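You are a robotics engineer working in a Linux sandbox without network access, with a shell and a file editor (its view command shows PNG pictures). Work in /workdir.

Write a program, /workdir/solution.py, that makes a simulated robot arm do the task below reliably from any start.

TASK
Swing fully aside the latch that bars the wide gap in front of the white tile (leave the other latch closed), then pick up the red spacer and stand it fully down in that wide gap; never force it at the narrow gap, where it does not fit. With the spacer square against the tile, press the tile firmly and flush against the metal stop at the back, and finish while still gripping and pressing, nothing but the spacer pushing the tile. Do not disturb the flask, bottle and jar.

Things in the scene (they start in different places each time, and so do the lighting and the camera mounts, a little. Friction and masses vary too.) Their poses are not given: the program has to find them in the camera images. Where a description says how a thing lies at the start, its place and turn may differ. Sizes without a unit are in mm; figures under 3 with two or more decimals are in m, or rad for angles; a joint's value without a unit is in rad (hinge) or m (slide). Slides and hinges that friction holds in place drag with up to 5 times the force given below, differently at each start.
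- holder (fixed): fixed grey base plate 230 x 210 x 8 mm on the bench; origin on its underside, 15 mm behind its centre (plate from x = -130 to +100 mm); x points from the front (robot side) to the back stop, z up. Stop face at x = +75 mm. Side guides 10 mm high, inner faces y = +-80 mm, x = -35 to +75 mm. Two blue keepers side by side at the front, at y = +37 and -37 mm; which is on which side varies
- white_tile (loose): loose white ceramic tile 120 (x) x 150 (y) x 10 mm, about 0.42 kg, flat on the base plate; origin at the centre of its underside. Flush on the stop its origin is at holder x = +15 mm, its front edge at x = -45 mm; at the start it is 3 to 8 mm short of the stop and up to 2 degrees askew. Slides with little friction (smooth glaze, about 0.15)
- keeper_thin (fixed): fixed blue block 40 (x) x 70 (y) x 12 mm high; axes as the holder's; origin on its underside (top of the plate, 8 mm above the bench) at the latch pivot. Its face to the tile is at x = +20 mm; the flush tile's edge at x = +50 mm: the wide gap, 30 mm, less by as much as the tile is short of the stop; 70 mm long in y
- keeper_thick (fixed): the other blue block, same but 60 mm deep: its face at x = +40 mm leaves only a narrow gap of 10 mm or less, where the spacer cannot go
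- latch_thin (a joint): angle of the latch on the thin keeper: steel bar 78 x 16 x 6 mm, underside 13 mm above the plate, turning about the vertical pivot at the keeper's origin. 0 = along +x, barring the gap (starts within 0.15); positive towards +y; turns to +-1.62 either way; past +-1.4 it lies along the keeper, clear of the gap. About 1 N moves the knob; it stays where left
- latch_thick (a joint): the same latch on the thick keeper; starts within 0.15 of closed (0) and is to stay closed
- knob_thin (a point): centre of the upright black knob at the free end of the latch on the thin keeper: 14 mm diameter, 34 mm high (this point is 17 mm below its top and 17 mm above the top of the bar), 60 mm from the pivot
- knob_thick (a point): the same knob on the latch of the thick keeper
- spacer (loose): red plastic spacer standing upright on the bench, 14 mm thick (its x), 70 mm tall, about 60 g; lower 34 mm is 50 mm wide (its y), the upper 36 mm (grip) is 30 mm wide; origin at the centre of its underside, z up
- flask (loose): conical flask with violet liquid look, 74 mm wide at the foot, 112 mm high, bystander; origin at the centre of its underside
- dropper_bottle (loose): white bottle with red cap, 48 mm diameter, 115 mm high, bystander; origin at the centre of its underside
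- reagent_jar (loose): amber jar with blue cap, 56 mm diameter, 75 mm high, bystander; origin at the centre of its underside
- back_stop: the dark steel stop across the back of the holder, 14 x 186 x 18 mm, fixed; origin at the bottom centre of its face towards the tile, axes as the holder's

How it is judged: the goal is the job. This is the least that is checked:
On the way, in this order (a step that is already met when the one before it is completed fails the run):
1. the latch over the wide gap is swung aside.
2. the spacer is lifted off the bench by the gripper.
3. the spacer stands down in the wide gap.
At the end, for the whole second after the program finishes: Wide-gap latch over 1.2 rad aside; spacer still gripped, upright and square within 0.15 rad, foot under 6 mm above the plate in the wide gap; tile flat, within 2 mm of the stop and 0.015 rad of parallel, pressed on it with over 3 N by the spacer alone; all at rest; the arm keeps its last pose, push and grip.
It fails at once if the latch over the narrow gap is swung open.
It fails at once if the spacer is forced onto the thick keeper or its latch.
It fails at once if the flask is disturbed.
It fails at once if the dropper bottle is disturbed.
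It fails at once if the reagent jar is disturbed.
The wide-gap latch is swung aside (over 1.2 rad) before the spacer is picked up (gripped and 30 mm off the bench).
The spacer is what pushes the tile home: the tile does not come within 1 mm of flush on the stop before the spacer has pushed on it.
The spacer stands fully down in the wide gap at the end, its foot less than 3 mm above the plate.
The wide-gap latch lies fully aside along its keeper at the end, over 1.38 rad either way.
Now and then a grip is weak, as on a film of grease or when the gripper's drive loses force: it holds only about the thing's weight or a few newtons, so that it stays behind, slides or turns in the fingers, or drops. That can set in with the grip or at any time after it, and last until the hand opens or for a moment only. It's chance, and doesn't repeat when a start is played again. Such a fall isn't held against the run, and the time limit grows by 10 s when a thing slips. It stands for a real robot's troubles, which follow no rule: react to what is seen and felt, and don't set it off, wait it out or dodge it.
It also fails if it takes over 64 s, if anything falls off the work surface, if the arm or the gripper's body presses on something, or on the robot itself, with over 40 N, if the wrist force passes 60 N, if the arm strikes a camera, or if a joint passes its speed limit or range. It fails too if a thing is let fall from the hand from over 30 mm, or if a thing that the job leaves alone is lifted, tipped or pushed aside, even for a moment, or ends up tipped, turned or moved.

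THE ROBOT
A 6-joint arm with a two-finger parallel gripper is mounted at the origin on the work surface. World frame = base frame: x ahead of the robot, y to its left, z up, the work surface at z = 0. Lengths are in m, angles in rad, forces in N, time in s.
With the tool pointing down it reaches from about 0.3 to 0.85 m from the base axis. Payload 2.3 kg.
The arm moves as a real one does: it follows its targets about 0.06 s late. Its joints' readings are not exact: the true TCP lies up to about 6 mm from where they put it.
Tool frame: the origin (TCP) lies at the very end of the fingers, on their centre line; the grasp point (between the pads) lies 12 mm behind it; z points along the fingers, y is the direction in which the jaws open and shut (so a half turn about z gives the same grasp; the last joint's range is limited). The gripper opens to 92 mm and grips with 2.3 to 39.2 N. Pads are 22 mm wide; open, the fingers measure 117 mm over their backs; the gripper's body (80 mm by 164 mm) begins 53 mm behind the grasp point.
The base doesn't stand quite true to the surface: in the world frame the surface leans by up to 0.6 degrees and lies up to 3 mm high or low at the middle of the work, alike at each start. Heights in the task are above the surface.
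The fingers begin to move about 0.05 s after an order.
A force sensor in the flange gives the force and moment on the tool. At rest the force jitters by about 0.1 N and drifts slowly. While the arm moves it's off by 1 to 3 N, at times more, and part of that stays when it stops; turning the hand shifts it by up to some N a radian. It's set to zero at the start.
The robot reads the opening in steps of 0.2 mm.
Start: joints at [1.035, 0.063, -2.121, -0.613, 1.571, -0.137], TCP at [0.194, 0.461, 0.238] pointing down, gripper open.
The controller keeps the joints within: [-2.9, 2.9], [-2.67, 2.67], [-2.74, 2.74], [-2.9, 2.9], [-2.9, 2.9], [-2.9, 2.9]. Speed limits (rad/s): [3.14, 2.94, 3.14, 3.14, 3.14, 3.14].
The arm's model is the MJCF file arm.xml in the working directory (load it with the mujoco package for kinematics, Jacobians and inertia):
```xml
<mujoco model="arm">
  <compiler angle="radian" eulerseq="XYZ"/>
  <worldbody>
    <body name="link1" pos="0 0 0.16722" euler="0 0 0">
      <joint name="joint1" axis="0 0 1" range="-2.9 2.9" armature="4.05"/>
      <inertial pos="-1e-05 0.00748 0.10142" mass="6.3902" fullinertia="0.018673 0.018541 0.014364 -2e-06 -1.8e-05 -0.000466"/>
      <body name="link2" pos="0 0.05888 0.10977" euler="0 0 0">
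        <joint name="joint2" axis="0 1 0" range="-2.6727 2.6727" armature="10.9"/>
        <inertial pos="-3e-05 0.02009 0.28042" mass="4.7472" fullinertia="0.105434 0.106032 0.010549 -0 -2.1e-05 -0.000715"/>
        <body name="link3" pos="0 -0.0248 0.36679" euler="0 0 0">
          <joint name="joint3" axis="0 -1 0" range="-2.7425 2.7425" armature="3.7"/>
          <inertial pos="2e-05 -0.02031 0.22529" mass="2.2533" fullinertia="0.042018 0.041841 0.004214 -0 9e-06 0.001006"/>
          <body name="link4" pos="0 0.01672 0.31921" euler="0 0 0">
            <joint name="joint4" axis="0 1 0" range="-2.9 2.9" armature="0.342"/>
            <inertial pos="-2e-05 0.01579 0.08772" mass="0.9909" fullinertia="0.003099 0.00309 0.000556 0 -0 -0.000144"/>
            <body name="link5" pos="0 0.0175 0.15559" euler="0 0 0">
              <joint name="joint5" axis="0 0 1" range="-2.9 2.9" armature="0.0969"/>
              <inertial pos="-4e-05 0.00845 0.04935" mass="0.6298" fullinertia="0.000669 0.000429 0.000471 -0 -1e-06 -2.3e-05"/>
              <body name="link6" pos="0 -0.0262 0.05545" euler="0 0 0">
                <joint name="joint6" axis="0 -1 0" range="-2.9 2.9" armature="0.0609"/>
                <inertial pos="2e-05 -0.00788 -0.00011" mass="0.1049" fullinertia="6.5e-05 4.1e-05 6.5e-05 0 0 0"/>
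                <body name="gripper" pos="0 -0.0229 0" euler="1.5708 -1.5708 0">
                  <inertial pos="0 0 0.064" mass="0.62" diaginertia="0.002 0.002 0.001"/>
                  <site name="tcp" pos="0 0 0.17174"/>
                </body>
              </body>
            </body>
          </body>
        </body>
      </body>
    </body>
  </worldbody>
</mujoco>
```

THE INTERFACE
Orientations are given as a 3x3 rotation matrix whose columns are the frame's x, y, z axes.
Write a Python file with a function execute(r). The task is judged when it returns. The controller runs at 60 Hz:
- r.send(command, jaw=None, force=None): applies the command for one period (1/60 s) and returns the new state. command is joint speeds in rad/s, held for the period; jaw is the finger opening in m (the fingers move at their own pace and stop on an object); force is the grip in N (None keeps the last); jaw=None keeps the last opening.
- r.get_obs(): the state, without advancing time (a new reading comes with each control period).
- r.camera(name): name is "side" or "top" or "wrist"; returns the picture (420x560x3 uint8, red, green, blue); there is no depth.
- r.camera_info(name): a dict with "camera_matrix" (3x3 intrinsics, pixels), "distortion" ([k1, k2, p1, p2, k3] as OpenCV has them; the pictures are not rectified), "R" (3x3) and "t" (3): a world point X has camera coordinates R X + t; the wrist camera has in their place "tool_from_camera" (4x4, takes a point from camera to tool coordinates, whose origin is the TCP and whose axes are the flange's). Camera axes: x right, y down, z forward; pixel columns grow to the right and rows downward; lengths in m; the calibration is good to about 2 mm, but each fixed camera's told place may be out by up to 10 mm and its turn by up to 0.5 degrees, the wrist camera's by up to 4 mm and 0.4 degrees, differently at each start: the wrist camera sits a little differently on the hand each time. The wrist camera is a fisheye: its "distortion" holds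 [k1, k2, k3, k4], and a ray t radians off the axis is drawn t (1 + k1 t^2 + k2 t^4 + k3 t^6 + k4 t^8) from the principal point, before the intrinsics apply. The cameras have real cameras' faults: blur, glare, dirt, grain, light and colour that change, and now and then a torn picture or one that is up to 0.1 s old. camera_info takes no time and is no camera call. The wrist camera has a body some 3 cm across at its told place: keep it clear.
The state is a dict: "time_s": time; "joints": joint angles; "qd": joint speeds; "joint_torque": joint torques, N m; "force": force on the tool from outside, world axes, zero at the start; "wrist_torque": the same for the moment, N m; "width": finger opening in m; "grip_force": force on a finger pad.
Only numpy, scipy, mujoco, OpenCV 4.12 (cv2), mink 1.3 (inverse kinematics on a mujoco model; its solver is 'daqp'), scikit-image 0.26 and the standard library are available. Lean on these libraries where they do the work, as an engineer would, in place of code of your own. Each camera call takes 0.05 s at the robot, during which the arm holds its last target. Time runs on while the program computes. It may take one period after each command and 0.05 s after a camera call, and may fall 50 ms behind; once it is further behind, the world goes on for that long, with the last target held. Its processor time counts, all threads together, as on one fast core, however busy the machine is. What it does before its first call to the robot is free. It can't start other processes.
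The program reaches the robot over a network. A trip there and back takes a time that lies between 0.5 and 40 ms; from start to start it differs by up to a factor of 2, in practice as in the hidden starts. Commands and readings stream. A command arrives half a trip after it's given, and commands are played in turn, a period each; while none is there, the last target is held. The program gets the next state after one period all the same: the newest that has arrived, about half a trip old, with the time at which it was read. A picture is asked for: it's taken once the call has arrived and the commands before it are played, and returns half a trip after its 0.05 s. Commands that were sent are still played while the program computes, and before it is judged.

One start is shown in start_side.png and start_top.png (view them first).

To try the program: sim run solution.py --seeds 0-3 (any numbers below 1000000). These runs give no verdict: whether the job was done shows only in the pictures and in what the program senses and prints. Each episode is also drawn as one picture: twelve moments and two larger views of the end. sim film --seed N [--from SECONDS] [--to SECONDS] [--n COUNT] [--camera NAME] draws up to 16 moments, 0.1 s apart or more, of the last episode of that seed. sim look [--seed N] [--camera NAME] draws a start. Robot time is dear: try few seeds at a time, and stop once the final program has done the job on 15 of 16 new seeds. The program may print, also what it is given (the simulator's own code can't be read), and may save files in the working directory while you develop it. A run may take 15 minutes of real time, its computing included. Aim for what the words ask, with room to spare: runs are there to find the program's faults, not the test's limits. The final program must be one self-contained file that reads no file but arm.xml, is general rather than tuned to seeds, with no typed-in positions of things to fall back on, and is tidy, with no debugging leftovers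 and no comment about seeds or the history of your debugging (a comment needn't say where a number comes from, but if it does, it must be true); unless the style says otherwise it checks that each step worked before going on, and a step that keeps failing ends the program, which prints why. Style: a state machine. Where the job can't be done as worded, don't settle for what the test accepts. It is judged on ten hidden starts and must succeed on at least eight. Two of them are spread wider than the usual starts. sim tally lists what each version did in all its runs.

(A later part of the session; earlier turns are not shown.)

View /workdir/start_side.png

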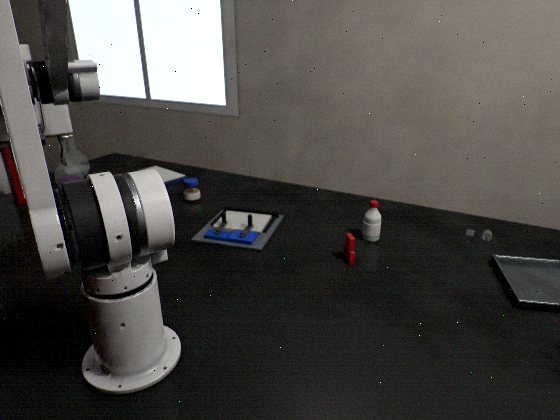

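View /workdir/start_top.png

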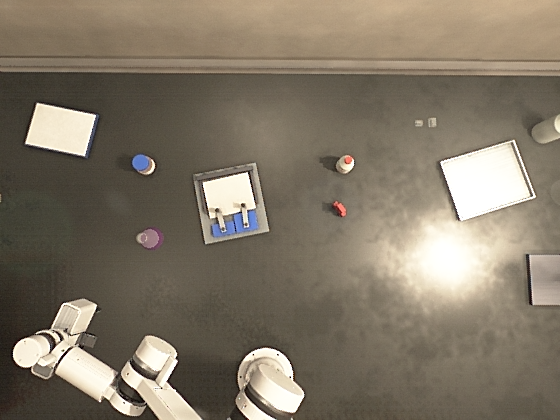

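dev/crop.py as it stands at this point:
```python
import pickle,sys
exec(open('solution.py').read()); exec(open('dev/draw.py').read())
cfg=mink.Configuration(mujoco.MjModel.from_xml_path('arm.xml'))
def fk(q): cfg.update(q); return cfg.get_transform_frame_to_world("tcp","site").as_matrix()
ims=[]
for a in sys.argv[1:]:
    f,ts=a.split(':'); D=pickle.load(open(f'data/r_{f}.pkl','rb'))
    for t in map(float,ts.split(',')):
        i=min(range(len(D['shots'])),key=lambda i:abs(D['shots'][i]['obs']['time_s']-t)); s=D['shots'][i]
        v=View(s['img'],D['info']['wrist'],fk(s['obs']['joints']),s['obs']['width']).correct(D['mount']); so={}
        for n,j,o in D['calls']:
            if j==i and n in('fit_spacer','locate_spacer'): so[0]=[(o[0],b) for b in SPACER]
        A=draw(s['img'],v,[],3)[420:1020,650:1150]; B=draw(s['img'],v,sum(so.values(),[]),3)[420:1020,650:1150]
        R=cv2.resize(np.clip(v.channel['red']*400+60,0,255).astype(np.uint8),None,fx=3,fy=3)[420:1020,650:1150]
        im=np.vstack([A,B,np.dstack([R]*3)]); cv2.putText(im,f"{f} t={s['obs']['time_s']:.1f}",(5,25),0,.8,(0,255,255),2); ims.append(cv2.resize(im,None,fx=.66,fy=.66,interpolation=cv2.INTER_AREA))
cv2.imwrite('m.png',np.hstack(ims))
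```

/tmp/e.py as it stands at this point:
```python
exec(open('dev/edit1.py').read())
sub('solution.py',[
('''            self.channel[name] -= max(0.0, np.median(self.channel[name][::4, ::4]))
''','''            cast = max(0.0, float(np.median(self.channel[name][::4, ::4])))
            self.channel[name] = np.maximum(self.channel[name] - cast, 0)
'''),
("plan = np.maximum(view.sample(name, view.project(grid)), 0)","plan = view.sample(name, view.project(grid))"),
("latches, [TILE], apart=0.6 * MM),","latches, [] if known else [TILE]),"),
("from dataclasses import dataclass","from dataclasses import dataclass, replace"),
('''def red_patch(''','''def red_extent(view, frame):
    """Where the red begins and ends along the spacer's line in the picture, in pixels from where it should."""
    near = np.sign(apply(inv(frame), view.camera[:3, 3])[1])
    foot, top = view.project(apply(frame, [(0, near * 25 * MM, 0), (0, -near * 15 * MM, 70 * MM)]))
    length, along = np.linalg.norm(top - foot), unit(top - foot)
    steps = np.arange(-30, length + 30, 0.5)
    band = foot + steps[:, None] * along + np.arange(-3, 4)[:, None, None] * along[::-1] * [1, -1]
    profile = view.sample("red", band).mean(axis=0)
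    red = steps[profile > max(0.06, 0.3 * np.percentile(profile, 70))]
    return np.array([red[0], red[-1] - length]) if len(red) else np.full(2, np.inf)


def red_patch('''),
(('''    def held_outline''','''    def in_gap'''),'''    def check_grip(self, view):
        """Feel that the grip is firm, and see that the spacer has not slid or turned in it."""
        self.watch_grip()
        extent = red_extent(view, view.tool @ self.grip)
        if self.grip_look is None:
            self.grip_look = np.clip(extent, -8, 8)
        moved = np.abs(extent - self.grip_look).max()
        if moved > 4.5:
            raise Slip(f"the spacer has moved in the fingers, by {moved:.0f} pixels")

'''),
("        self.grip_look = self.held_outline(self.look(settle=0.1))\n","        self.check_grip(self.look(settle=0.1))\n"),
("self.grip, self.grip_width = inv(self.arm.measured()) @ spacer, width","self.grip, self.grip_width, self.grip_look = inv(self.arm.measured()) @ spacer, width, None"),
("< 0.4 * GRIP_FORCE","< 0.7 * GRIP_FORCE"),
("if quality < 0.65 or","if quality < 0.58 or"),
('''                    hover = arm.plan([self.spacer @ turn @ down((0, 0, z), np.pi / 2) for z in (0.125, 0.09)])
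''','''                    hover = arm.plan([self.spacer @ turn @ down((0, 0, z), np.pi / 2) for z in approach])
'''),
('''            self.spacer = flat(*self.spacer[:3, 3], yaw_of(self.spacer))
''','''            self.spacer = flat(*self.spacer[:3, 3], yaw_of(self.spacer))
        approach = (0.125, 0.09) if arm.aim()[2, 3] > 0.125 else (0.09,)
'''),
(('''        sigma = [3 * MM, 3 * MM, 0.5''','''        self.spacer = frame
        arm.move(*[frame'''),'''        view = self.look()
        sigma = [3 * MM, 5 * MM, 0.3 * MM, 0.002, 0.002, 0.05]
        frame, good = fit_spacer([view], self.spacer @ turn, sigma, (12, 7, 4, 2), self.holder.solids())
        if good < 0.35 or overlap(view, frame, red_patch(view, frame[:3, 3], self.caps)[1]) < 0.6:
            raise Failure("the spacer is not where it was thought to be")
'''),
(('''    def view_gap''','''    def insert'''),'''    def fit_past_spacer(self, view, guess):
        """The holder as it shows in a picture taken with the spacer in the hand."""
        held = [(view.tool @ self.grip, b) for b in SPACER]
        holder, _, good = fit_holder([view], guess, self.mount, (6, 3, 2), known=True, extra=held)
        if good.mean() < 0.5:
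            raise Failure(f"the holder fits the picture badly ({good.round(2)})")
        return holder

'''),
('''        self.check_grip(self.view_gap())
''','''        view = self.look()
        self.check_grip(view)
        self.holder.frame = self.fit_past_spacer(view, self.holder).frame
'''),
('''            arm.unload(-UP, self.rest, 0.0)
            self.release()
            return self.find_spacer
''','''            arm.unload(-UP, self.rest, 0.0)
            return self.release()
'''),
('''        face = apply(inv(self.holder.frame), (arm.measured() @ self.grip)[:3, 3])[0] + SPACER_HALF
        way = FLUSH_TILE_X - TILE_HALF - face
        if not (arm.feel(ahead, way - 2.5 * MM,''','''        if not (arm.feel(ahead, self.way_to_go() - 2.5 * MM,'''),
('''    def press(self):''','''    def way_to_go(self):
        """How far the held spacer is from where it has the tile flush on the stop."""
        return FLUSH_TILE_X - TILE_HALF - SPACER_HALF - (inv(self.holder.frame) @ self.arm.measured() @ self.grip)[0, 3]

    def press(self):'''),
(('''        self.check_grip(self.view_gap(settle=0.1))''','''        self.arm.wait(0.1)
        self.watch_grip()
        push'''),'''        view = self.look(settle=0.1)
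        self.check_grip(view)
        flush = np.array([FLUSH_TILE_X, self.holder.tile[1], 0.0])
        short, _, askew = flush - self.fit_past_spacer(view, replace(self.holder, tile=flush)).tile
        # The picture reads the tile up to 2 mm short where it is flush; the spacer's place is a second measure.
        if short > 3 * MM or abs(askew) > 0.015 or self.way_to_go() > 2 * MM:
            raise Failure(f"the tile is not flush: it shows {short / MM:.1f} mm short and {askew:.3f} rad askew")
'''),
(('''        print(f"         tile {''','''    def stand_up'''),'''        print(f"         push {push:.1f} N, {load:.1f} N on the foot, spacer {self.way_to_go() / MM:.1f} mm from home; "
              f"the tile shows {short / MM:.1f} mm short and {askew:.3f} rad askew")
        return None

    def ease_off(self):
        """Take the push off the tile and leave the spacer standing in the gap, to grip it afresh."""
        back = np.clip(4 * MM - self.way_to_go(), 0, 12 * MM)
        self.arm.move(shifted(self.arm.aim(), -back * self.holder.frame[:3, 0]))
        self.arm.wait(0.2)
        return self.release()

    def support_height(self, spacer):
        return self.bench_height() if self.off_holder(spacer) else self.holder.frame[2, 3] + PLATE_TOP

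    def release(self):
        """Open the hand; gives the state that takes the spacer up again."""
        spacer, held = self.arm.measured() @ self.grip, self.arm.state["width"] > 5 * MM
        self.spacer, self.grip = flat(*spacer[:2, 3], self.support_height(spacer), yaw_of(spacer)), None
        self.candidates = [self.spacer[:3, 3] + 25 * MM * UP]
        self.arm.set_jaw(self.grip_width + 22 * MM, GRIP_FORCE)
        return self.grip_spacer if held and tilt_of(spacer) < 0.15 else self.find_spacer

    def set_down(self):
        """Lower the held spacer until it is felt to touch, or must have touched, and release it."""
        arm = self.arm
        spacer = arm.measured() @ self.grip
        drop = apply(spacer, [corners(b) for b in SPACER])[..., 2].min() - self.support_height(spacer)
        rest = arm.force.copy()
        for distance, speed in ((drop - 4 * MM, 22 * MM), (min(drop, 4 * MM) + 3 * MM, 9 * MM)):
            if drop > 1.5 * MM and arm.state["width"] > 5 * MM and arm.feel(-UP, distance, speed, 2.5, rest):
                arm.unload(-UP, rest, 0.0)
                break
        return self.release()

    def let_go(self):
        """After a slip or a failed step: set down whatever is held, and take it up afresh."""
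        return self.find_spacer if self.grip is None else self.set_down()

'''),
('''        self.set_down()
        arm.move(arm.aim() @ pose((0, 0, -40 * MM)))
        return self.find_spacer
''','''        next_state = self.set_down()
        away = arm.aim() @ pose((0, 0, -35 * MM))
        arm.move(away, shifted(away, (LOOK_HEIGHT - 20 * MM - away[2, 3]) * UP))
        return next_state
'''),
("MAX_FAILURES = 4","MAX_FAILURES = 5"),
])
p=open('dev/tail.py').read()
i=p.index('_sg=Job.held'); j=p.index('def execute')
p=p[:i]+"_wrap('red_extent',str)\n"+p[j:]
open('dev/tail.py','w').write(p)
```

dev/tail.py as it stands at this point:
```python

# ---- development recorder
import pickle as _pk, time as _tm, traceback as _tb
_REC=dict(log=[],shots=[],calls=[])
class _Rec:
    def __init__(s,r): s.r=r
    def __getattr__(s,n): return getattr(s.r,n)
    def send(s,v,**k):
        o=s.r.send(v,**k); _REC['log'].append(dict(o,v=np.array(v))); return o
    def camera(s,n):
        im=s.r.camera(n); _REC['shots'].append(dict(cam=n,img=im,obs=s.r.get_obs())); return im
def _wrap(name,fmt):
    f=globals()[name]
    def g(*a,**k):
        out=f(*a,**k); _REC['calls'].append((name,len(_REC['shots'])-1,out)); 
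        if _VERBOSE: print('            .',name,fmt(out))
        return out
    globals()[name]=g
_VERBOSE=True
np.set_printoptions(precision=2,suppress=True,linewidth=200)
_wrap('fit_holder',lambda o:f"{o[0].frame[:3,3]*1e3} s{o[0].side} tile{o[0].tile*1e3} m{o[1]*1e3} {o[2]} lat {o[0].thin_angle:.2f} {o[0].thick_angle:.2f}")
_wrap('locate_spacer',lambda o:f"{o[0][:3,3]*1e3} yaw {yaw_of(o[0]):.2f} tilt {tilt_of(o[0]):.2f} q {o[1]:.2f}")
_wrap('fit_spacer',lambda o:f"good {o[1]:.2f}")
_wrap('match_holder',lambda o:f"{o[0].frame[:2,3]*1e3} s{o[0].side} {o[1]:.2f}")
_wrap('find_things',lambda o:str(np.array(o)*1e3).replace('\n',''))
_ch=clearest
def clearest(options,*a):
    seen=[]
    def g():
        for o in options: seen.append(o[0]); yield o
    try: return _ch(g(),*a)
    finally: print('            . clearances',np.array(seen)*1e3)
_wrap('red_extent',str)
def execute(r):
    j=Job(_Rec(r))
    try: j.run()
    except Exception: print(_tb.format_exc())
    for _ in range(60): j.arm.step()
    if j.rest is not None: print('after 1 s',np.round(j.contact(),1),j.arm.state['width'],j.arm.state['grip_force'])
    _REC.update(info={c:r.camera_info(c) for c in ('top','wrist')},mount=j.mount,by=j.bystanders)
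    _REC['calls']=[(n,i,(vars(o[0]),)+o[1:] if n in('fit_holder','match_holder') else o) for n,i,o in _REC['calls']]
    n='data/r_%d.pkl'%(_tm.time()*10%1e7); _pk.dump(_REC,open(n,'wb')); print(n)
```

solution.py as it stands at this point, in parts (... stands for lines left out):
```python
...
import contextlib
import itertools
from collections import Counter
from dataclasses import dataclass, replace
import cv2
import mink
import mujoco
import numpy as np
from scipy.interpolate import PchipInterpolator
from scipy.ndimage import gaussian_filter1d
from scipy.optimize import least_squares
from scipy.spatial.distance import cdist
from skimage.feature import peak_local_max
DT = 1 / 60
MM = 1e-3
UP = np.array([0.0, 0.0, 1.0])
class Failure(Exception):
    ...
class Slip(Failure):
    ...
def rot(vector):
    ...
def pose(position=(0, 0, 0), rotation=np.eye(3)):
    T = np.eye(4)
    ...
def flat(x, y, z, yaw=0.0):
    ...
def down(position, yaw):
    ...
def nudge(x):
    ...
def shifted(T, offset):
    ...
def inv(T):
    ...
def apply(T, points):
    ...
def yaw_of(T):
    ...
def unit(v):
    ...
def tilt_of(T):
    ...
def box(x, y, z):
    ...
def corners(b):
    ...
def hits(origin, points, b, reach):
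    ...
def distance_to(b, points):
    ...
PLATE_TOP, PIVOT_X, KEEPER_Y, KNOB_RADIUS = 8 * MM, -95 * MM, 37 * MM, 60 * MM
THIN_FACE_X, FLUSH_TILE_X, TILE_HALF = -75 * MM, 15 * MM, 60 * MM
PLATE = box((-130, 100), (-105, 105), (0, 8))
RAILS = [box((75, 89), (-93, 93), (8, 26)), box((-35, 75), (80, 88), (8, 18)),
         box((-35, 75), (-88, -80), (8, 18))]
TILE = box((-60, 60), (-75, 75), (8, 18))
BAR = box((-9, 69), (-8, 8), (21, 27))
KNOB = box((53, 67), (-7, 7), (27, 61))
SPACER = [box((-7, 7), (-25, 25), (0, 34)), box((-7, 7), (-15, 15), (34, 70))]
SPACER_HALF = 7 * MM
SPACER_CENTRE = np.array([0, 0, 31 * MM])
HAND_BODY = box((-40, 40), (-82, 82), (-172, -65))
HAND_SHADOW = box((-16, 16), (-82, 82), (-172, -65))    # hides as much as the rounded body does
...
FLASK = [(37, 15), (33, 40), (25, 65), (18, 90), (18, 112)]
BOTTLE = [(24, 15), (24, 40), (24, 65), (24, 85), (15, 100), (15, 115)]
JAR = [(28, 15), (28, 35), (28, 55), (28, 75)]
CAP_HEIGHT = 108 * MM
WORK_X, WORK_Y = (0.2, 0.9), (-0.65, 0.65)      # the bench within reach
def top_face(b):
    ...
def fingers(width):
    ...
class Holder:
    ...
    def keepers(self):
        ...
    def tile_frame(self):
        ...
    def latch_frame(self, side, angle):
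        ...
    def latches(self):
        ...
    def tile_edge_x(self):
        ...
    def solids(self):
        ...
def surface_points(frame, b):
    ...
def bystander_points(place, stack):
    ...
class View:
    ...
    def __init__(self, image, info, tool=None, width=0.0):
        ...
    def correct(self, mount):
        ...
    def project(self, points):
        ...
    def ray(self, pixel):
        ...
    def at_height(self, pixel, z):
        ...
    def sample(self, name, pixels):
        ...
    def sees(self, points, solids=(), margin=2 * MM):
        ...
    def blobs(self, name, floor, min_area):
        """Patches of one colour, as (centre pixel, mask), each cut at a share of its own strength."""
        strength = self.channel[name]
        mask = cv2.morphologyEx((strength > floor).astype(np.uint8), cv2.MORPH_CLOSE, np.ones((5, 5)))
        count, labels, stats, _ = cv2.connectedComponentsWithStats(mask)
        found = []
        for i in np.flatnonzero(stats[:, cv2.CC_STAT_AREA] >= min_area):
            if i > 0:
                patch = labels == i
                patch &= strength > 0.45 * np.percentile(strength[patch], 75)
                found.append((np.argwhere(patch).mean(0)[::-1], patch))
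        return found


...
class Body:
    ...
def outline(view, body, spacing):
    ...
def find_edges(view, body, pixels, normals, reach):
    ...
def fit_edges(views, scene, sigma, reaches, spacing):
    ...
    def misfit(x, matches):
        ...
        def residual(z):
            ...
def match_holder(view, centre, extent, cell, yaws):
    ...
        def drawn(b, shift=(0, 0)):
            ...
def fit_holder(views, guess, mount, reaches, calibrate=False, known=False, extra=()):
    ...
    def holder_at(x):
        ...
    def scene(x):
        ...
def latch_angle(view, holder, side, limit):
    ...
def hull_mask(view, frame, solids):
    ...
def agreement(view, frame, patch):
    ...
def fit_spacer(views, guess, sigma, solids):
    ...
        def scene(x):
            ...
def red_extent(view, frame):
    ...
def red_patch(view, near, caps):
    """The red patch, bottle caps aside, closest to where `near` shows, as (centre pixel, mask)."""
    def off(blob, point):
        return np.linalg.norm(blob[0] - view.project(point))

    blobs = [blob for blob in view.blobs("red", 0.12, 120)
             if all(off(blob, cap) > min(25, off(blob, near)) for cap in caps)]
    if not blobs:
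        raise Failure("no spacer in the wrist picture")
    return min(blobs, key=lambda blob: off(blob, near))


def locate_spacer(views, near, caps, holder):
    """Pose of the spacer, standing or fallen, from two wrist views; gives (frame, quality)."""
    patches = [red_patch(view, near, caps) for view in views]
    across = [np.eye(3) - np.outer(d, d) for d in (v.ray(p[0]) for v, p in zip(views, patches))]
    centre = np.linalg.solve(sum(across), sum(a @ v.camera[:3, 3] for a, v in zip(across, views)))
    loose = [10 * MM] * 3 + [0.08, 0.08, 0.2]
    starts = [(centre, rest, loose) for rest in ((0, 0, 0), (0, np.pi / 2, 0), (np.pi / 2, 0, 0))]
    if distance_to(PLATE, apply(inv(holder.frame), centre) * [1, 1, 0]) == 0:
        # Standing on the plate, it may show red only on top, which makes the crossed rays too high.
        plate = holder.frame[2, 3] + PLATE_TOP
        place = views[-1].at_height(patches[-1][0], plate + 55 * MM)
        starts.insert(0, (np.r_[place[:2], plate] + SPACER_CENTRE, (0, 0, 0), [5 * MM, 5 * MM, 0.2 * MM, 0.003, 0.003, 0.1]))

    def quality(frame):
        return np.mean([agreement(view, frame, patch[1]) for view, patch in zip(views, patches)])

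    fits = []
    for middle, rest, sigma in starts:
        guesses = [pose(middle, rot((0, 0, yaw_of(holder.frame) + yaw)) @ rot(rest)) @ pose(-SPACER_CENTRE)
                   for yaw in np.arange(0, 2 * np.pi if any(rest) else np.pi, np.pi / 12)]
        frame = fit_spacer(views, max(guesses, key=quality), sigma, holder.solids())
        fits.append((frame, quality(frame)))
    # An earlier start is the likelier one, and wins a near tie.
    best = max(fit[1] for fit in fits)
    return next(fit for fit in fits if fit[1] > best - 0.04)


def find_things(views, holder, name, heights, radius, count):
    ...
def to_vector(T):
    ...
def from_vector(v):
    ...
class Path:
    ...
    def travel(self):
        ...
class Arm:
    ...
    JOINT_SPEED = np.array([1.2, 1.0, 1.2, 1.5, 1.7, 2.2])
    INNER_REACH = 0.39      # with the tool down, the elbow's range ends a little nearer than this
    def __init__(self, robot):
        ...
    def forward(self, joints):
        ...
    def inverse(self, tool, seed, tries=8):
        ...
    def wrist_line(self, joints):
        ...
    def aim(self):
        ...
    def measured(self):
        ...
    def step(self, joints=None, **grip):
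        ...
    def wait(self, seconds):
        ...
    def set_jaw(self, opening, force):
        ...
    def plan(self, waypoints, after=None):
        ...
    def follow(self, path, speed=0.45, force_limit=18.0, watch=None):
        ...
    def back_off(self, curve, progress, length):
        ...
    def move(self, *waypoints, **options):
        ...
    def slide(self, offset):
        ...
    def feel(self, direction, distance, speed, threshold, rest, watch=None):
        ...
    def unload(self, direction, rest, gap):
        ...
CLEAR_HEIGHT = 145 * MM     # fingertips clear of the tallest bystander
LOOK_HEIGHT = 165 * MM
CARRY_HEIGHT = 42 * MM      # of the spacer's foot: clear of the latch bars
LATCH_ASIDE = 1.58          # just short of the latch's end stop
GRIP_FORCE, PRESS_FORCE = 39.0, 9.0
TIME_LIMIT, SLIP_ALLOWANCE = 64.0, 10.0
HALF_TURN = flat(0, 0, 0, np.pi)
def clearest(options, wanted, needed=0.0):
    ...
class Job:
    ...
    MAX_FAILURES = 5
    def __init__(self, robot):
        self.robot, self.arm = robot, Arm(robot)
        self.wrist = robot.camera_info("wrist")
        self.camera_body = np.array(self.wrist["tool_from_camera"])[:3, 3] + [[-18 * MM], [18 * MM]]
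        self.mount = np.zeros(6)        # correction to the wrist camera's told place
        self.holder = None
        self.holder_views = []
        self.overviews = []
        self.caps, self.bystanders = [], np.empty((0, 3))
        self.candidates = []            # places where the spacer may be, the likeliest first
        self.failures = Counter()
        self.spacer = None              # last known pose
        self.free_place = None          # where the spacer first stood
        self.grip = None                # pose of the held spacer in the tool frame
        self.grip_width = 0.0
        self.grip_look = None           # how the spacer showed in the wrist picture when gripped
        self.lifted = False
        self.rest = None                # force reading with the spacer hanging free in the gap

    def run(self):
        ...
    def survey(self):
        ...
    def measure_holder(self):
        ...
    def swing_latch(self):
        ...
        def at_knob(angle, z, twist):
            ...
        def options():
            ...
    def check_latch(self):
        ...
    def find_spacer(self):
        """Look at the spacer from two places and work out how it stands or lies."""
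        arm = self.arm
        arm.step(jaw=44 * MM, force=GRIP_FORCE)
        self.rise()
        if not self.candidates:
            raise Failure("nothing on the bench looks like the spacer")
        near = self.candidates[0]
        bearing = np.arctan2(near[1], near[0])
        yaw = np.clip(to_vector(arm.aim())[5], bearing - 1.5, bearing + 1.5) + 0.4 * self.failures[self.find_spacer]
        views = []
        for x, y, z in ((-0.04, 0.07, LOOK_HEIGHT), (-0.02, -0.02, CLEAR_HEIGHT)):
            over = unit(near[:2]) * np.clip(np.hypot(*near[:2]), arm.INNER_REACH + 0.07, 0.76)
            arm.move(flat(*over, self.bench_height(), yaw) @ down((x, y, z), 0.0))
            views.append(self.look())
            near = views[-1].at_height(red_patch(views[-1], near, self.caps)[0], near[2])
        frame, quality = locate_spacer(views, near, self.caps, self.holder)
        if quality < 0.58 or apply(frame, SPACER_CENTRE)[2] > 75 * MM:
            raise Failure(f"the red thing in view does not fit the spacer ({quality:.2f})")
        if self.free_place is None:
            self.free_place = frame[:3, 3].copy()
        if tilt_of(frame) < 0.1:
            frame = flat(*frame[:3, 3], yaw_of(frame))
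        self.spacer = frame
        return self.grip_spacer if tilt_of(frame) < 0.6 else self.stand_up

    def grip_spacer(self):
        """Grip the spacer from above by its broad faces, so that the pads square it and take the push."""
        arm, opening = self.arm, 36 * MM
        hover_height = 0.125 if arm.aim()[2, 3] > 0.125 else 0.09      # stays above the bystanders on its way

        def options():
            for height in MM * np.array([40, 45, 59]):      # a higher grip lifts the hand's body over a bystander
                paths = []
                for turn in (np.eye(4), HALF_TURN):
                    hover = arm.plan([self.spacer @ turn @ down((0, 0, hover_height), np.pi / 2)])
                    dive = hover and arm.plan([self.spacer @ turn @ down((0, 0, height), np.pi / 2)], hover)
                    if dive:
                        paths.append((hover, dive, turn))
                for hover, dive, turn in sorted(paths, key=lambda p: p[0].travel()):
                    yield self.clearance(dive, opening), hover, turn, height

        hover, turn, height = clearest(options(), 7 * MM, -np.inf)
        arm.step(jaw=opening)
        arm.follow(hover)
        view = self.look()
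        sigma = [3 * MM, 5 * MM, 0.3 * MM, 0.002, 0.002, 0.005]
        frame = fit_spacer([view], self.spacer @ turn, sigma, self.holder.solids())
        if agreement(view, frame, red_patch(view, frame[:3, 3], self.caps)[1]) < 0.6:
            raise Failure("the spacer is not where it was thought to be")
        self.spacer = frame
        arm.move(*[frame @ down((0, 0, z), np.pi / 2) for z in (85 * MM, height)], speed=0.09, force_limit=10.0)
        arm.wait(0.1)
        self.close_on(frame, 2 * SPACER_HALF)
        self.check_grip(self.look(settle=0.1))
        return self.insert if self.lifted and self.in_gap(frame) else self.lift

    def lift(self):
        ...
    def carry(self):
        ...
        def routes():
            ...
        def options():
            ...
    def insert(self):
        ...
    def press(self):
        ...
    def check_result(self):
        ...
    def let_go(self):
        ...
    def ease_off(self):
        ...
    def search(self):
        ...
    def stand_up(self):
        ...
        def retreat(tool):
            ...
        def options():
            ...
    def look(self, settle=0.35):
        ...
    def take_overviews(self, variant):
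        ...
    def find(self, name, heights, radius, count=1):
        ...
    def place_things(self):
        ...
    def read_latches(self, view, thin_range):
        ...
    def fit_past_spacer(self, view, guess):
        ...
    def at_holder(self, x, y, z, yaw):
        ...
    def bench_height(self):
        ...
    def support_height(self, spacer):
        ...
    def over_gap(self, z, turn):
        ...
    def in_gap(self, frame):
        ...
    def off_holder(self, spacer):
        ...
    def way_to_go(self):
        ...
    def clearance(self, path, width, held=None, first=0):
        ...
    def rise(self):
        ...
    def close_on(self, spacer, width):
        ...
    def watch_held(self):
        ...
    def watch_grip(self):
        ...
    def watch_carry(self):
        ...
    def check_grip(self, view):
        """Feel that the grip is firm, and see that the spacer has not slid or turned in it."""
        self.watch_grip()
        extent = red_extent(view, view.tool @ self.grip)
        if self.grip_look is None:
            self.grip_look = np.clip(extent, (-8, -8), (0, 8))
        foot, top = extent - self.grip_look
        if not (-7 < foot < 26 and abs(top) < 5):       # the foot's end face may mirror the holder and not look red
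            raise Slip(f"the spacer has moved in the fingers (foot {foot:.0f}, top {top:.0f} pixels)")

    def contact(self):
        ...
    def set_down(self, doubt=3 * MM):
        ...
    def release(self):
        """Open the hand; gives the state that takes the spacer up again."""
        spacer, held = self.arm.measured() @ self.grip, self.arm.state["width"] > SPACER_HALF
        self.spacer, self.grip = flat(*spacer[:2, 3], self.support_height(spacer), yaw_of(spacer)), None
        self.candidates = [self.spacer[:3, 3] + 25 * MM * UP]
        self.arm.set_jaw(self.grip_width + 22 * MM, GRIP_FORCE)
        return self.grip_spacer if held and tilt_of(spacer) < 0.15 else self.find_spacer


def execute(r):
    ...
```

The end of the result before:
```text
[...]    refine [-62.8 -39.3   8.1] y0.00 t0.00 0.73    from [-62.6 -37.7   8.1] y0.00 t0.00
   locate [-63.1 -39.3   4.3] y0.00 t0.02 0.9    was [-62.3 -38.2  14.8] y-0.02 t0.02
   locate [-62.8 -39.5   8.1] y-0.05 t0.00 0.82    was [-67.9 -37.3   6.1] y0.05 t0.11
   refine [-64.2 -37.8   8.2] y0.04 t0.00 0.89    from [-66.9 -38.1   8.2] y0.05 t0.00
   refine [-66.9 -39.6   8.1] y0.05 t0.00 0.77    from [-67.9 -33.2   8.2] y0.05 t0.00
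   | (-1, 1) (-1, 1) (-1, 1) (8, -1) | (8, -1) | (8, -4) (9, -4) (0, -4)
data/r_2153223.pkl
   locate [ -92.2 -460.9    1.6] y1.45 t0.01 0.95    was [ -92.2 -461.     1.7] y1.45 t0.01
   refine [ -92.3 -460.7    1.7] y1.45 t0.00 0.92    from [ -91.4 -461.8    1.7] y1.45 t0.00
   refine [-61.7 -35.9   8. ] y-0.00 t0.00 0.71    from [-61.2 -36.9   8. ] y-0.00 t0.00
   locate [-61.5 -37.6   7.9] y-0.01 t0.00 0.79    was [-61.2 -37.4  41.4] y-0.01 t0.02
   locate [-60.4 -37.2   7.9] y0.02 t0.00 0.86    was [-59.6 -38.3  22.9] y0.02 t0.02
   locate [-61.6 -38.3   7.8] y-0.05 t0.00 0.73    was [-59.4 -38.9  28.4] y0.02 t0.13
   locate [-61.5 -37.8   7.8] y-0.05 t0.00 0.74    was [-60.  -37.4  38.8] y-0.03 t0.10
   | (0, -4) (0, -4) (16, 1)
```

```bash
cd /workdir; python - <<'E'
exec(open('dev/edit1.py').read())
sub('solution.py',[
('''        mask = cv2.morphologyEx((strength > floor).astype(np.uint8), cv2.MORPH_CLOSE, np.ones((5, 5)))
''','''        mask = cv2.morphologyEx((strength > floor).astype(np.uint8), cv2.MORPH_OPEN, np.ones((5, 5)))
        mask = cv2.morphologyEx(mask, cv2.MORPH_CLOSE, np.ones((7, 7)))
'''),
('''        fits.append((frame, quality(frame)))
''','''        sunk = apply(frame, [corners(b) for b in SPACER])[..., 2].min() < holder.frame[2, 3] - 10 * MM
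        fits.append((frame, 0.0 if sunk else quality(frame)))
'''),
("abs(top) < 5):       #","-5.5 < top < 9):     #"),
('''        starts.insert(0, (np.r_[place[:2], plate] + SPACER_CENTRE, (0, 0, 0), [5 * MM, 5 * MM, 0.2 * MM, 0.003, 0.003, 0.1]))
''','''        standing = [5 * MM, 5 * MM, 0.2 * MM, 0.003, 0.003, 0.1]
        starts.insert(0, (np.r_[place[:2], plate] + SPACER_CENTRE, (0, 0, 0), standing))
'''),
])
E
python dev/refit.py > /tmp/o.txt; grep -A9 -e 2146218 -e 2153223 -e 2153198 /tmp/o.txt; grep -E "locate|refine" /tmp/o.txt | sed 's/   \(was\|from\).*//' | awk '$NF<0.85'; awk 'length>120{print FNR": "length}' solution.py
```

```text
data/r_2146218.pkl
   locate [  -3.8 -381.3    3.2] y0.92 t0.01 0.93    was [  -3.8 -381.3    3.3] y0.91 t0.01
   refine [  -4.  -381.     3.3] y0.92 t0.00 0.94    from [  -1.3 -382.5    3.3] y0.91 t0.00
   locate [-53.9 -37.9   8.2] y-0.01 t0.00 0.49    was [-51.3 -38.6   3.1] y0.03 t0.05
   refine [-54.6 -37.7   8.1] y0.03 t0.00 0.87    from [-50.3 -38.2   8.2] y0.03 t0.00
   locate [-53.8 -37.9   8.2] y-0.01 t0.01 0.49    was [-51.4 -38.4   3.6] y0.03 t0.05
   refine [-54.6 -38.    8.1] y0.03 t0.00 0.86    from [-50.5 -38.1   8.2] y0.03 t0.00
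   locate [-53.8 -37.7   8.2] y-0.01 t0.01 0.49    was [-51.4 -38.3   3. ] y0.03 t0.05
   refine [-54.7 -38.    8.2] y0.03 t0.00 0.86    from [-50.4 -37.9   8.2] y0.03 t0.00
   locate [-53.7 -37.8   8.2] y-0.00 t0.00 0.49    was [-51.8 -38.    3.6] y0.02 t0.04
--
data/r_2153198.pkl
   locate [-253.7 -307.9    0.4] y-0.89 t0.02 0.92    was [-253.9 -306.9   -1.8] y-0.89 t0.01
   refine [-253.  -305.2   -1.7] y-0.89 t0.00 0.97    from [-253.1 -308.3   -1.8] y-0.89 t0.00
   refine [-62.8 -39.3   8.1] y0.00 t0.00 0.73    from [-62.6 -37.7   8.1] y0.00 t0.00
   locate [-63.1 -39.3   4.3] y0.00 t0.02 0.9    was [-62.3 -38.2  14.8] y-0.02 t0.02
   locate [-62.8 -39.5   8.1] y-0.05 t0.00 0.81    was [-67.9 -37.3   6.1] y0.05 t0.11
   refine [-64.2 -37.8   8.2] y0.04 t0.00 0.89    from [-66.9 -38.1   8.2] y0.05 t0.00
   refine [-66.9 -39.6   8.1] y0.05 t0.00 0.77    from [-67.9 -33.2   8.2] y0.05 t0.00
   | (-1, 1) (-1, 1) (-1, 1) (8, -1) | (8, -1) | (8, -4) (9, -4) (0, -4)
data/r_2153223.pkl
   locate [ -92.2 -460.9    1.6] y1.45 t0.01 0.95    was [ -92.2 -461.     1.7] y1.45 t0.01
   refine [ -92.3 -460.7    1.7] y1.45 t0.00 0.92    from [ -91.4 -461.8    1.7] y1.45 t0.00
   refine [-61.7 -35.9   8. ] y-0.00 t0.00 0.71    from [-61.2 -36.9   8. ] y-0.00 t0.00
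   locate [-61.5 -37.6   7.9] y-0.01 t0.00 0.78    was [-61.2 -37.4  41.4] y-0.01 t0.02
   locate [-60.4 -37.2   7.9] y0.02 t0.00 0.85    was [-59.6 -38.3  22.9] y0.02 t0.02
   locate [-61.6 -38.3   7.8] y-0.05 t0.00 0.72    was [-59.4 -38.9  28.4] y0.02 t0.13
   locate [-61.5 -37.8   7.8] y-0.05 t0.00 0.73    was [-60.  -37.4  38.8] y-0.03 t0.10
   | (0, -4) (0, -4) (16, 1)
   refine [-53.8  36.9   8.3] y0.00 t0.00 0.82 
   locate [-53.9 -37.9   8.2] y-0.01 t0.00 0.49 
   locate [-53.8 -37.9   8.2] y-0.01 t0.01 0.49 
   locate [-53.8 -37.7   8.2] y-0.01 t0.01 0.49 
   locate [-53.7 -37.8   8.2] y-0.00 t0.00 0.49 
   locate [-63.1  37.6   8.5] y-0.00 t0.00 0.8 
   locate [-62.6  37.5   8.5] y0.01 t0.00 0.78 
   refine [-64.8  37.4   8.7] y-0.02 t0.00 0.72 
   refine [-63.3 -37.7   8.1] y-0.01 t0.00 0.82 
   refine [-61.6 -38.9   8.1] y0.10 t0.00 0.8 
   locate [-143.4  492.7  212.3] y0.00 t0.00 0.01 
   refine [ -48.1 -393.8    2.8] y-0.67 t0.00 0.01 
   refine [ -86.6 -300.7    3.8] y-0.03 t0.00 0.0 
   refine [-160.1 -146.9    4.1] y-0.62 t0.00 0.02 
   refine [-62.8  36.6   8.4] y-0.00 t0.00 0.83 
   refine [-62.8 -39.3   8.1] y0.00 t0.00 0.73 
   locate [-62.8 -39.5   8.1] y-0.05 t0.00 0.81 
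   refine [-66.9 -39.6   8.1] y0.05 t0.00 0.77 
   refine [-61.7 -35.9   8. ] y-0.00 t0.00 0.71 
   locate [-61.5 -37.6   7.9] y-0.01 t0.00 0.78 
   locate [-61.6 -38.3   7.8] y-0.05 t0.00 0.72 
   locate [-61.5 -37.8   7.8] y-0.05 t0.00 0.73
```

```bash
cd /workdir; python - <<'E'
exec(open('dev/edit1.py').read())
sub('solution.py',[
('''    return min(blobs, key=lambda blob: off(blob, near))''','''    return max(blobs, key=lambda blob: np.sum(view.channel["red"][blob[1]] ** 2) / (40 ** 2 + off(blob, near) ** 2))'''),
("The red patch, bottle caps aside, closest to where `near` shows,","The reddest patch, bottle caps aside, close to where `near` shows,"),
])
E
python dev/refit.py > /tmp/o.txt; grep -E "locate|refine" /tmp/o.txt | sed 's/   \(was\|from\).*//' | awk '$NF<0.8';python dev/crop.py 2146218:35.0,36.3,39.6
```

View /workdir/m.png

```text
   locate [-53.9 -37.9   8.2] y-0.01 t0.00 0.49 
   locate [-53.8 -37.9   8.2] y-0.01 t0.01 0.49 
   locate [-53.8 -37.7   8.2] y-0.01 t0.01 0.49 
   locate [-53.7 -37.8   8.2] y-0.00 t0.00 0.49 
   locate [-62.6  37.5   8.5] y0.01 t0.00 0.78 
   refine [-64.8  37.4   8.7] y-0.02 t0.00 0.72 
   locate [-86.5 470.7 282.7] y0.52 t0.00 0.01 
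   refine [ -48.1 -393.8    2.8] y-0.67 t0.00 0.01 
   refine [ -86.6 -300.7    3.8] y-0.03 t0.00 0.0 
   refine [-160.1 -146.9    4.1] y-0.62 t0.00 0.02 
   refine [-62.8 -39.3   8.1] y0.00 t0.00 0.73 
   refine [-66.9 -39.6   8.1] y0.05 t0.00 0.77 
   refine [-61.7 -35.9   8. ] y-0.00 t0.00 0.71 
   locate [-61.5 -37.6   7.9] y-0.01 t0.00 0.78 
   locate [-61.6 -38.3   7.8] y-0.05 t0.00 0.72 
   locate [-61.5 -37.8   7.8] y-0.05 t0.00 0.73
```

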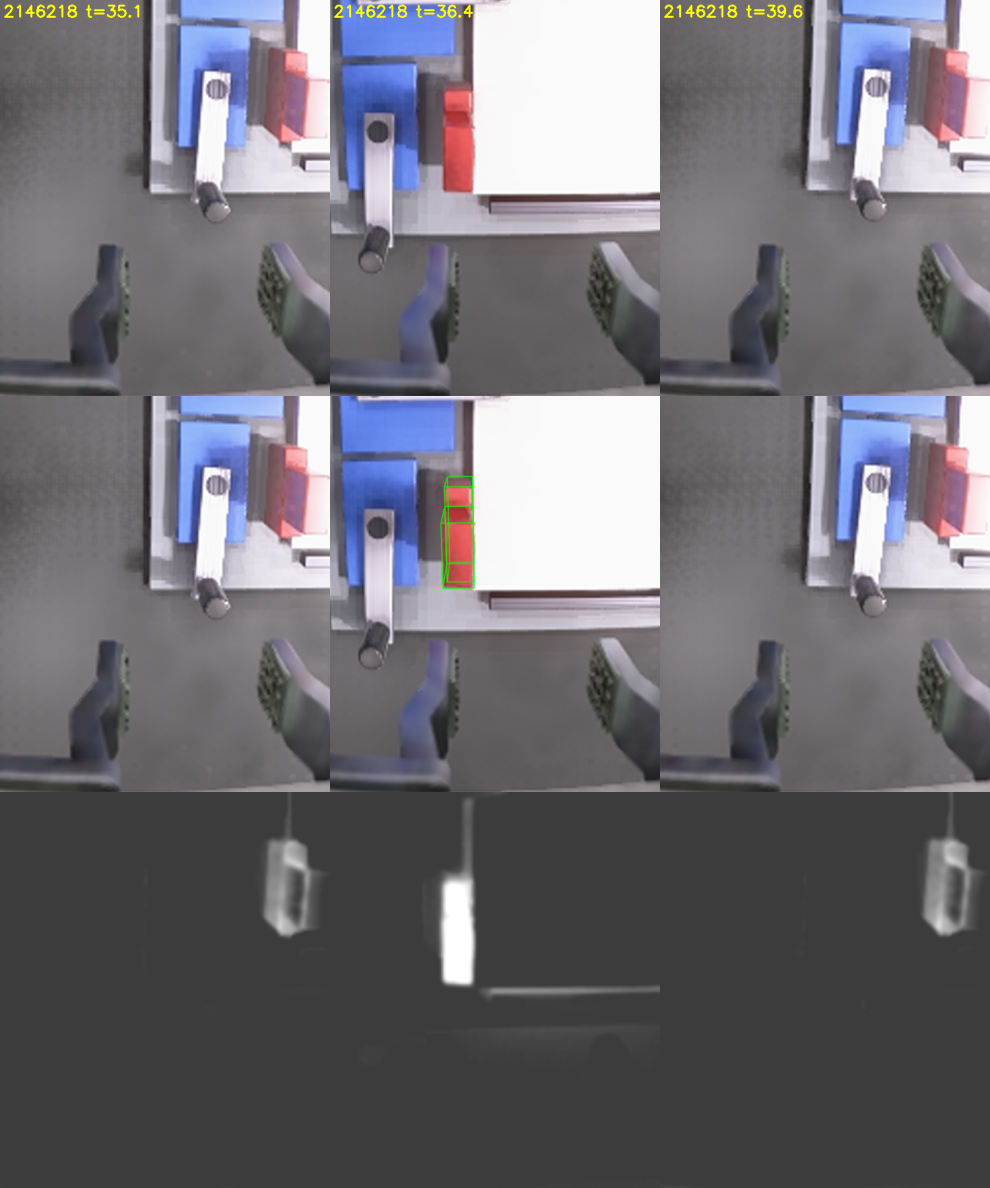

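```bash
cd /workdir; python - <<'E'
exec(open('dev/edit1.py').read())
sub('solution.py',[
('''        if quality < 0.58 or apply(frame, SPACER_CENTRE)[2] > 75 * MM:''','''        standing = tilt_of(frame) < 0.6
        if quality < (0.45 if standing else 0.65) or apply(frame, SPACER_CENTRE)[2] > 75 * MM:'''),
('''        self.spacer = frame
        return self.grip_spacer if tilt_of(frame) < 0.6 else self.stand_up''','''        self.spacer, self.spacer_seen = frame, True
        return self.grip_spacer if standing else self.stand_up'''),
('''        self.spacer = None              # last known pose
''','''        self.spacer = None              # last known pose
        self.spacer_seen = False        # whether that pose was seen, or only presumed from where it was let go
'''),
('''        self.candidates = [self.spacer[:3, 3] + 25 * MM * UP]
''','''        self.candidates, self.spacer_seen = [self.spacer[:3, 3] + 25 * MM * UP], False
'''),
(('''        if agreement(view, frame, red_patch''','''        arm.move(*[frame @'''),'''        if agreement(view, frame, red_patch(view, frame[:3, 3], self.caps)[1]) < 0.6:
            if not self.spacer_seen:
                raise Failure("the spacer is not where it was let go")
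            frame = self.spacer @ turn      # glare spoils this picture: go by the two before it
'''),
('''        if self.grip_look is None:
            self.grip_look = np.clip(extent, (-8, -8), (0, 8))
''','''        if not np.all(np.isfinite(extent)):
            raise Slip("the spacer does not show between the fingers")
        if self.grip_look is None:
            self.grip_look = np.array([min(extent[0], 0), extent[1]])
'''),
("if not (-7 < foot < 26 and","if not (-7 < foot < 30 and"),
])
t=open('dev/tail.py').read()
t=t.replace('''_wrap('fit_spacer',lambda o:f"good {o[1]:.2f}")''',"_wrap('fit_spacer',lambda o:'')")
open('dev/tail.py','w').write(t)
E
awk 'length>120{print FNR": "length}' solution.py; sim run solution.py --seeds 102,200-207 | grep -vE "^ +[0-9.]+ s  (survey|measure_holder|swing_latch|check_latch|lift|carry|press|check_result)$|printed"
```

```text
seed 102: ran (33.54 s, 0.99 s of it while the program computed)
  peaks (forces smoothed over 0.04 s; joint_speed as a share of its limit): {'wrist_N': 9.11, 'joint_speed': 0.68}
             latch at -1.58 rad, the other at -0.12 rad
     14.7 s  find_spacer
     18.2 s  grip_spacer
     26.1 s  insert
             push 9.0 N, 3.2 N on the foot, spacer -0.1 mm from home; the tile shows 0.0 mm short and 0.002 rad askew
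    Done: the spacer presses the tile flush against the stop.
seed 200: ran (33.51 s, 0.97 s of it while the program computed)
  peaks (forces smoothed over 0.04 s; joint_speed as a share of its limit): {'wrist_N': 9.14, 'joint_speed': 0.68}
             latch at 1.62 rad, the other at 0.09 rad
     14.5 s  find_spacer
     18.0 s  grip_spacer
     26.2 s  insert
             push 8.9 N, 2.4 N on the foot, spacer -0.3 mm from home; the tile shows 0.7 mm short and -0.001 rad askew
    Done: the spacer presses the tile flush against the stop.
seed 201: ran (34.74 s, 0.97 s of it while the program computed)
  peaks (forces smoothed over 0.04 s; joint_speed as a share of its limit): {'wrist_N': 10.44, 'joint_speed': 0.68}
             latch at 1.61 rad, the other at 0.01 rad
     14.4 s  find_spacer
     17.8 s  grip_spacer
     25.2 s  insert
             push 9.0 N, 3.0 N on the foot, spacer -0.2 mm from home; the tile shows 1.4 mm short and 0.004 rad askew
    Done: the spacer presses the tile flush against the stop.
seed 202: ran (37.82 s, 0.96 s of it while the program computed)
  peaks (forces smoothed over 0.04 s; joint_speed as a share of its limit): {'wrist_N': 8.75, 'joint_speed': 0.68}
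             latch at -1.57 rad, the other at 0.15 rad
     14.3 s  find_spacer
     17.6 s  grip_spacer
     24.6 s  insert
             failed: the spacer has moved in the fingers (foot 0, top -6 pixels)
     25.0 s  let_go
     27.9 s  grip_spacer
     30.5 s  insert
             push 8.9 N, 2.9 N on the foot, spacer -0.6 mm from home; the tile shows 0.6 mm short and -0.001 rad askew
    Done: the spacer presses the tile flush against the stop.
seed 203: ran (34.44 s, 0.96 s of it while the program computed)
  peaks (forces smoothed over 0.04 s; joint_speed as a share of its limit): {'wrist_N': 10.45, 'joint_speed': 0.68}
             latch at 1.60 rad, the other at 0.07 rad
     14.4 s  find_spacer
     17.6 s  grip_spacer
     25.0 s  insert
             push 8.9 N, 2.9 N on the foot, spacer -0.1 mm from home; the tile shows 1.6 mm short and 0.003 rad askew
    Done: the spacer presses the tile flush against the stop.
seed 204: ran (33.22 s, 0.97 s of it while the program computed)
  peaks (forces smoothed over 0.04 s; joint_speed as a share of its limit): {'wrist_N': 8.74, 'joint_speed': 0.68}
             latch at 1.62 rad, the other at 0.17 rad
     14.5 s  find_spacer
     17.9 s  grip_spacer
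     25.6 s  insert
             push 8.9 N, 2.2 N on the foot, spacer -0.1 mm from home; the tile shows 1.3 mm short and -0.000 rad askew
    Done: the spacer presses the tile flush against the stop.
seed 205: ran (32.07 s, 0.96 s of it while the program computed)
  peaks (forces smoothed over 0.04 s; joint_speed as a share of its limit): {'wrist_N': 9.48, 'joint_speed': 0.68}
             latch at 1.62 rad, the other at 0.07 rad
     14.2 s  find_spacer
     17.5 s  grip_spacer
     25.0 s  insert
             push 8.7 N, 2.9 N on the foot, spacer -0.5 mm from home; the tile shows 1.4 mm short and 0.006 rad askew
    Done: the spacer presses the tile flush against the stop.
seed 206: ran (33.24 s, 0.92 s of it while the program computed)
  peaks (forces smoothed over 0.04 s; joint_speed as a share of its limit): {'wrist_N': 8.78, 'joint_speed': 0.68}
             latch at -1.60 rad, the other at 0.00 rad
     14.8 s  find_spacer
     18.2 s  grip_spacer
     25.7 s  insert
             push 8.9 N, 2.7 N on the foot, spacer -0.3 mm from home; the tile shows 0.6 mm short and -0.002 rad askew
    Done: the spacer presses the tile flush against the stop.
seed 207: ran (32.02 s, 0.79 s of it while the program computed)
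  peaks (forces smoothed over 0.04 s; joint_speed as a share of its limit): {'wrist_N': 8.83, 'joint_speed': 0.68}
             latch at -1.59 rad, the other at 0.11 rad
     14.4 s  find_spacer
     17.7 s  grip_spacer
     24.9 s  insert
             push 9.2 N, 3.2 N on the foot, spacer -0.1 mm from home; the tile shows 0.7 mm short and -0.000 rad askew
    Done: the spacer presses the tile flush against the stop.
seed 102 drawn, picture: /workdir/pics/film_44_102.png
seed 200 drawn, picture: /workdir/pics/film_44_200.png
seed 201 drawn, picture: /workdir/pics/film_44_201.png
seed 202 drawn, picture: /workdir/pics/film_44_202.png
seed 203 drawn, picture: /workdir/pics/film_44_203.png
seed 204 drawn, picture: /workdir/pics/film_44_204.png
seed 205 drawn, picture: /workdir/pics/film_44_205.png
seed 206 drawn, picture: /workdir/pics/film_44_206.png
seed 207 drawn, picture: /workdir/pics/film_44_207.png
9 run
```

View /workdir/pics/film_44_204.png

```bash
cd /workdir; sim run solution.py --seeds 208-215 | grep -vE "^ +[0-9.]+ s  (survey|measure_holder|swing_latch|check_latch|lift|carry|press|check_result)$|printed"
```

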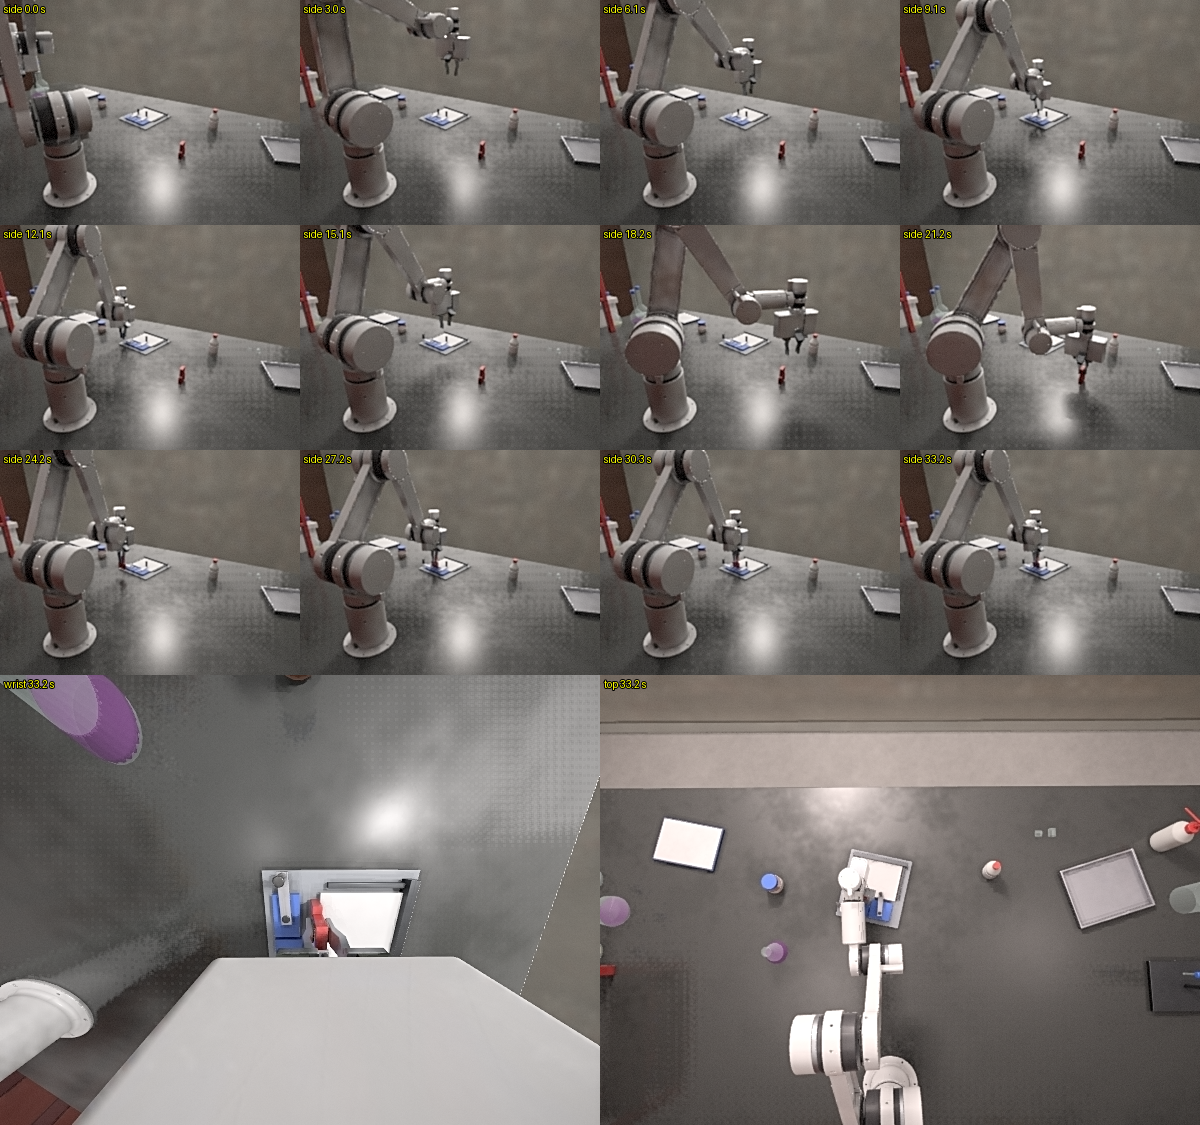

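```text
seed 208: ran (32.81 s, 0.96 s of it while the program computed)
  peaks (forces smoothed over 0.04 s; joint_speed as a share of its limit): {'wrist_N': 8.35, 'joint_speed': 0.68}
             latch at -1.59 rad, the other at 0.06 rad
     14.7 s  find_spacer
     17.9 s  grip_spacer
     25.1 s  insert
             push 9.0 N, 1.8 N on the foot, spacer -0.0 mm from home; the tile shows 0.6 mm short and -0.001 rad askew
    Done: the spacer presses the tile flush against the stop.
seed 209: ran (34.47 s, 0.97 s of it while the program computed)
  peaks (forces smoothed over 0.04 s; joint_speed as a share of its limit): {'wrist_N': 8.63, 'joint_speed': 0.68}
             latch at -1.61 rad, the other at -0.06 rad
     15.0 s  find_spacer
     18.6 s  grip_spacer
     26.6 s  insert
             push 8.9 N, 2.5 N on the foot, spacer -0.4 mm from home; the tile shows 0.9 mm short and 0.000 rad askew
    Done: the spacer presses the tile flush against the stop.
seed 210: ran (32.72 s, 0.97 s of it while the program computed)
  peaks (forces smoothed over 0.04 s; joint_speed as a share of its limit): {'wrist_N': 8.98, 'joint_speed': 0.68}
             latch at -1.59 rad, the other at -0.11 rad
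     14.5 s  find_spacer
     17.8 s  grip_spacer
     25.3 s  insert
             push 8.9 N, 2.9 N on the foot, spacer -0.3 mm from home; the tile shows 2.6 mm short and -0.003 rad askew
    Done: the spacer presses the tile flush against the stop.
seed 211: ran (31.77 s, 0.97 s of it while the program computed)
  peaks (forces smoothed over 0.04 s; joint_speed as a share of its limit): {'wrist_N': 8.74, 'joint_speed': 0.68}
             latch at 1.61 rad, the other at 0.09 rad
     14.1 s  find_spacer
     17.2 s  grip_spacer
     24.2 s  insert
             push 9.1 N, 2.7 N on the foot, spacer -0.3 mm from home; the tile shows 1.1 mm short and 0.001 rad askew
    Done: the spacer presses the tile flush against the stop.
seed 212: ran (41.55 s, 1.0 s of it while the program computed)
  peaks (forces smoothed over 0.04 s; joint_speed as a share of its limit): {'wrist_N': 9.01, 'joint_speed': 0.68}
             latch at -1.58 rad, the other at -0.09 rad
     14.7 s  find_spacer
     18.0 s  grip_spacer
     25.6 s  insert
             failed: the grip has gone weak
     26.0 s  let_go
     28.8 s  grip_spacer
     31.3 s  insert
             failed: the grip has gone weak
     31.7 s  let_go
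     32.2 s  grip_spacer
     34.8 s  insert
             push 9.0 N, 3.3 N on the foot, spacer -0.3 mm from home; the tile shows 0.4 mm short and 0.001 rad askew
    Done: the spacer presses the tile flush against the stop.
seed 213: ran (35.87 s, 0.96 s of it while the program computed)
  peaks (forces smoothed over 0.04 s; joint_speed as a share of its limit): {'wrist_N': 8.86, 'joint_speed': 0.68}
             latch at 1.62 rad, the other at 0.03 rad
     14.4 s  find_spacer
     17.4 s  grip_spacer
             failed: the grip has gone weak
     20.9 s  let_go
     22.1 s  grip_spacer
     28.5 s  insert
             push 8.8 N, 2.6 N on the foot, spacer -0.5 mm from home; the tile shows 1.9 mm short and 0.001 rad askew
    Done: the spacer presses the tile flush against the stop.
seed 214: ran (32.72 s, 0.92 s of it while the program computed)
  peaks (forces smoothed over 0.04 s; joint_speed as a share of its limit): {'wrist_N': 8.45, 'joint_speed': 0.68}
             latch at -1.58 rad, the other at 0.13 rad
     14.5 s  find_spacer
     17.9 s  grip_spacer
     25.2 s  insert
             push 9.1 N, 2.2 N on the foot, spacer -0.3 mm from home; the tile shows 0.7 mm short and -0.002 rad askew
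    Done: the spacer presses the tile flush against the stop.
seed 215: ran (32.19 s, 0.9 s of it while the program computed)
  peaks (forces smoothed over 0.04 s; joint_speed as a share of its limit): {'wrist_N': 8.64, 'joint_speed': 0.68}
             latch at 1.62 rad, the other at -0.08 rad
     14.4 s  find_spacer
     17.6 s  grip_spacer
     24.6 s  insert
             push 8.9 N, 2.2 N on the foot, spacer -0.1 mm from home; the tile shows 0.8 mm short and -0.001 rad askew
    Done: the spacer presses the tile flush against the stop.
seed 208 drawn, picture: /workdir/pics/film_52_208.png
seed 209 drawn, picture: /workdir/pics/film_52_209.png
seed 210 drawn, picture: /workdir/pics/film_52_210.png
seed 211 drawn, picture: /workdir/pics/film_52_211.png
seed 212 drawn, picture: /workdir/pics/film_52_212.png
seed 213 drawn, picture: /workdir/pics/film_52_213.png
seed 214 drawn, picture: /workdir/pics/film_52_214.png
seed 215 drawn, picture: /workdir/pics/film_52_215.png
8 run
```

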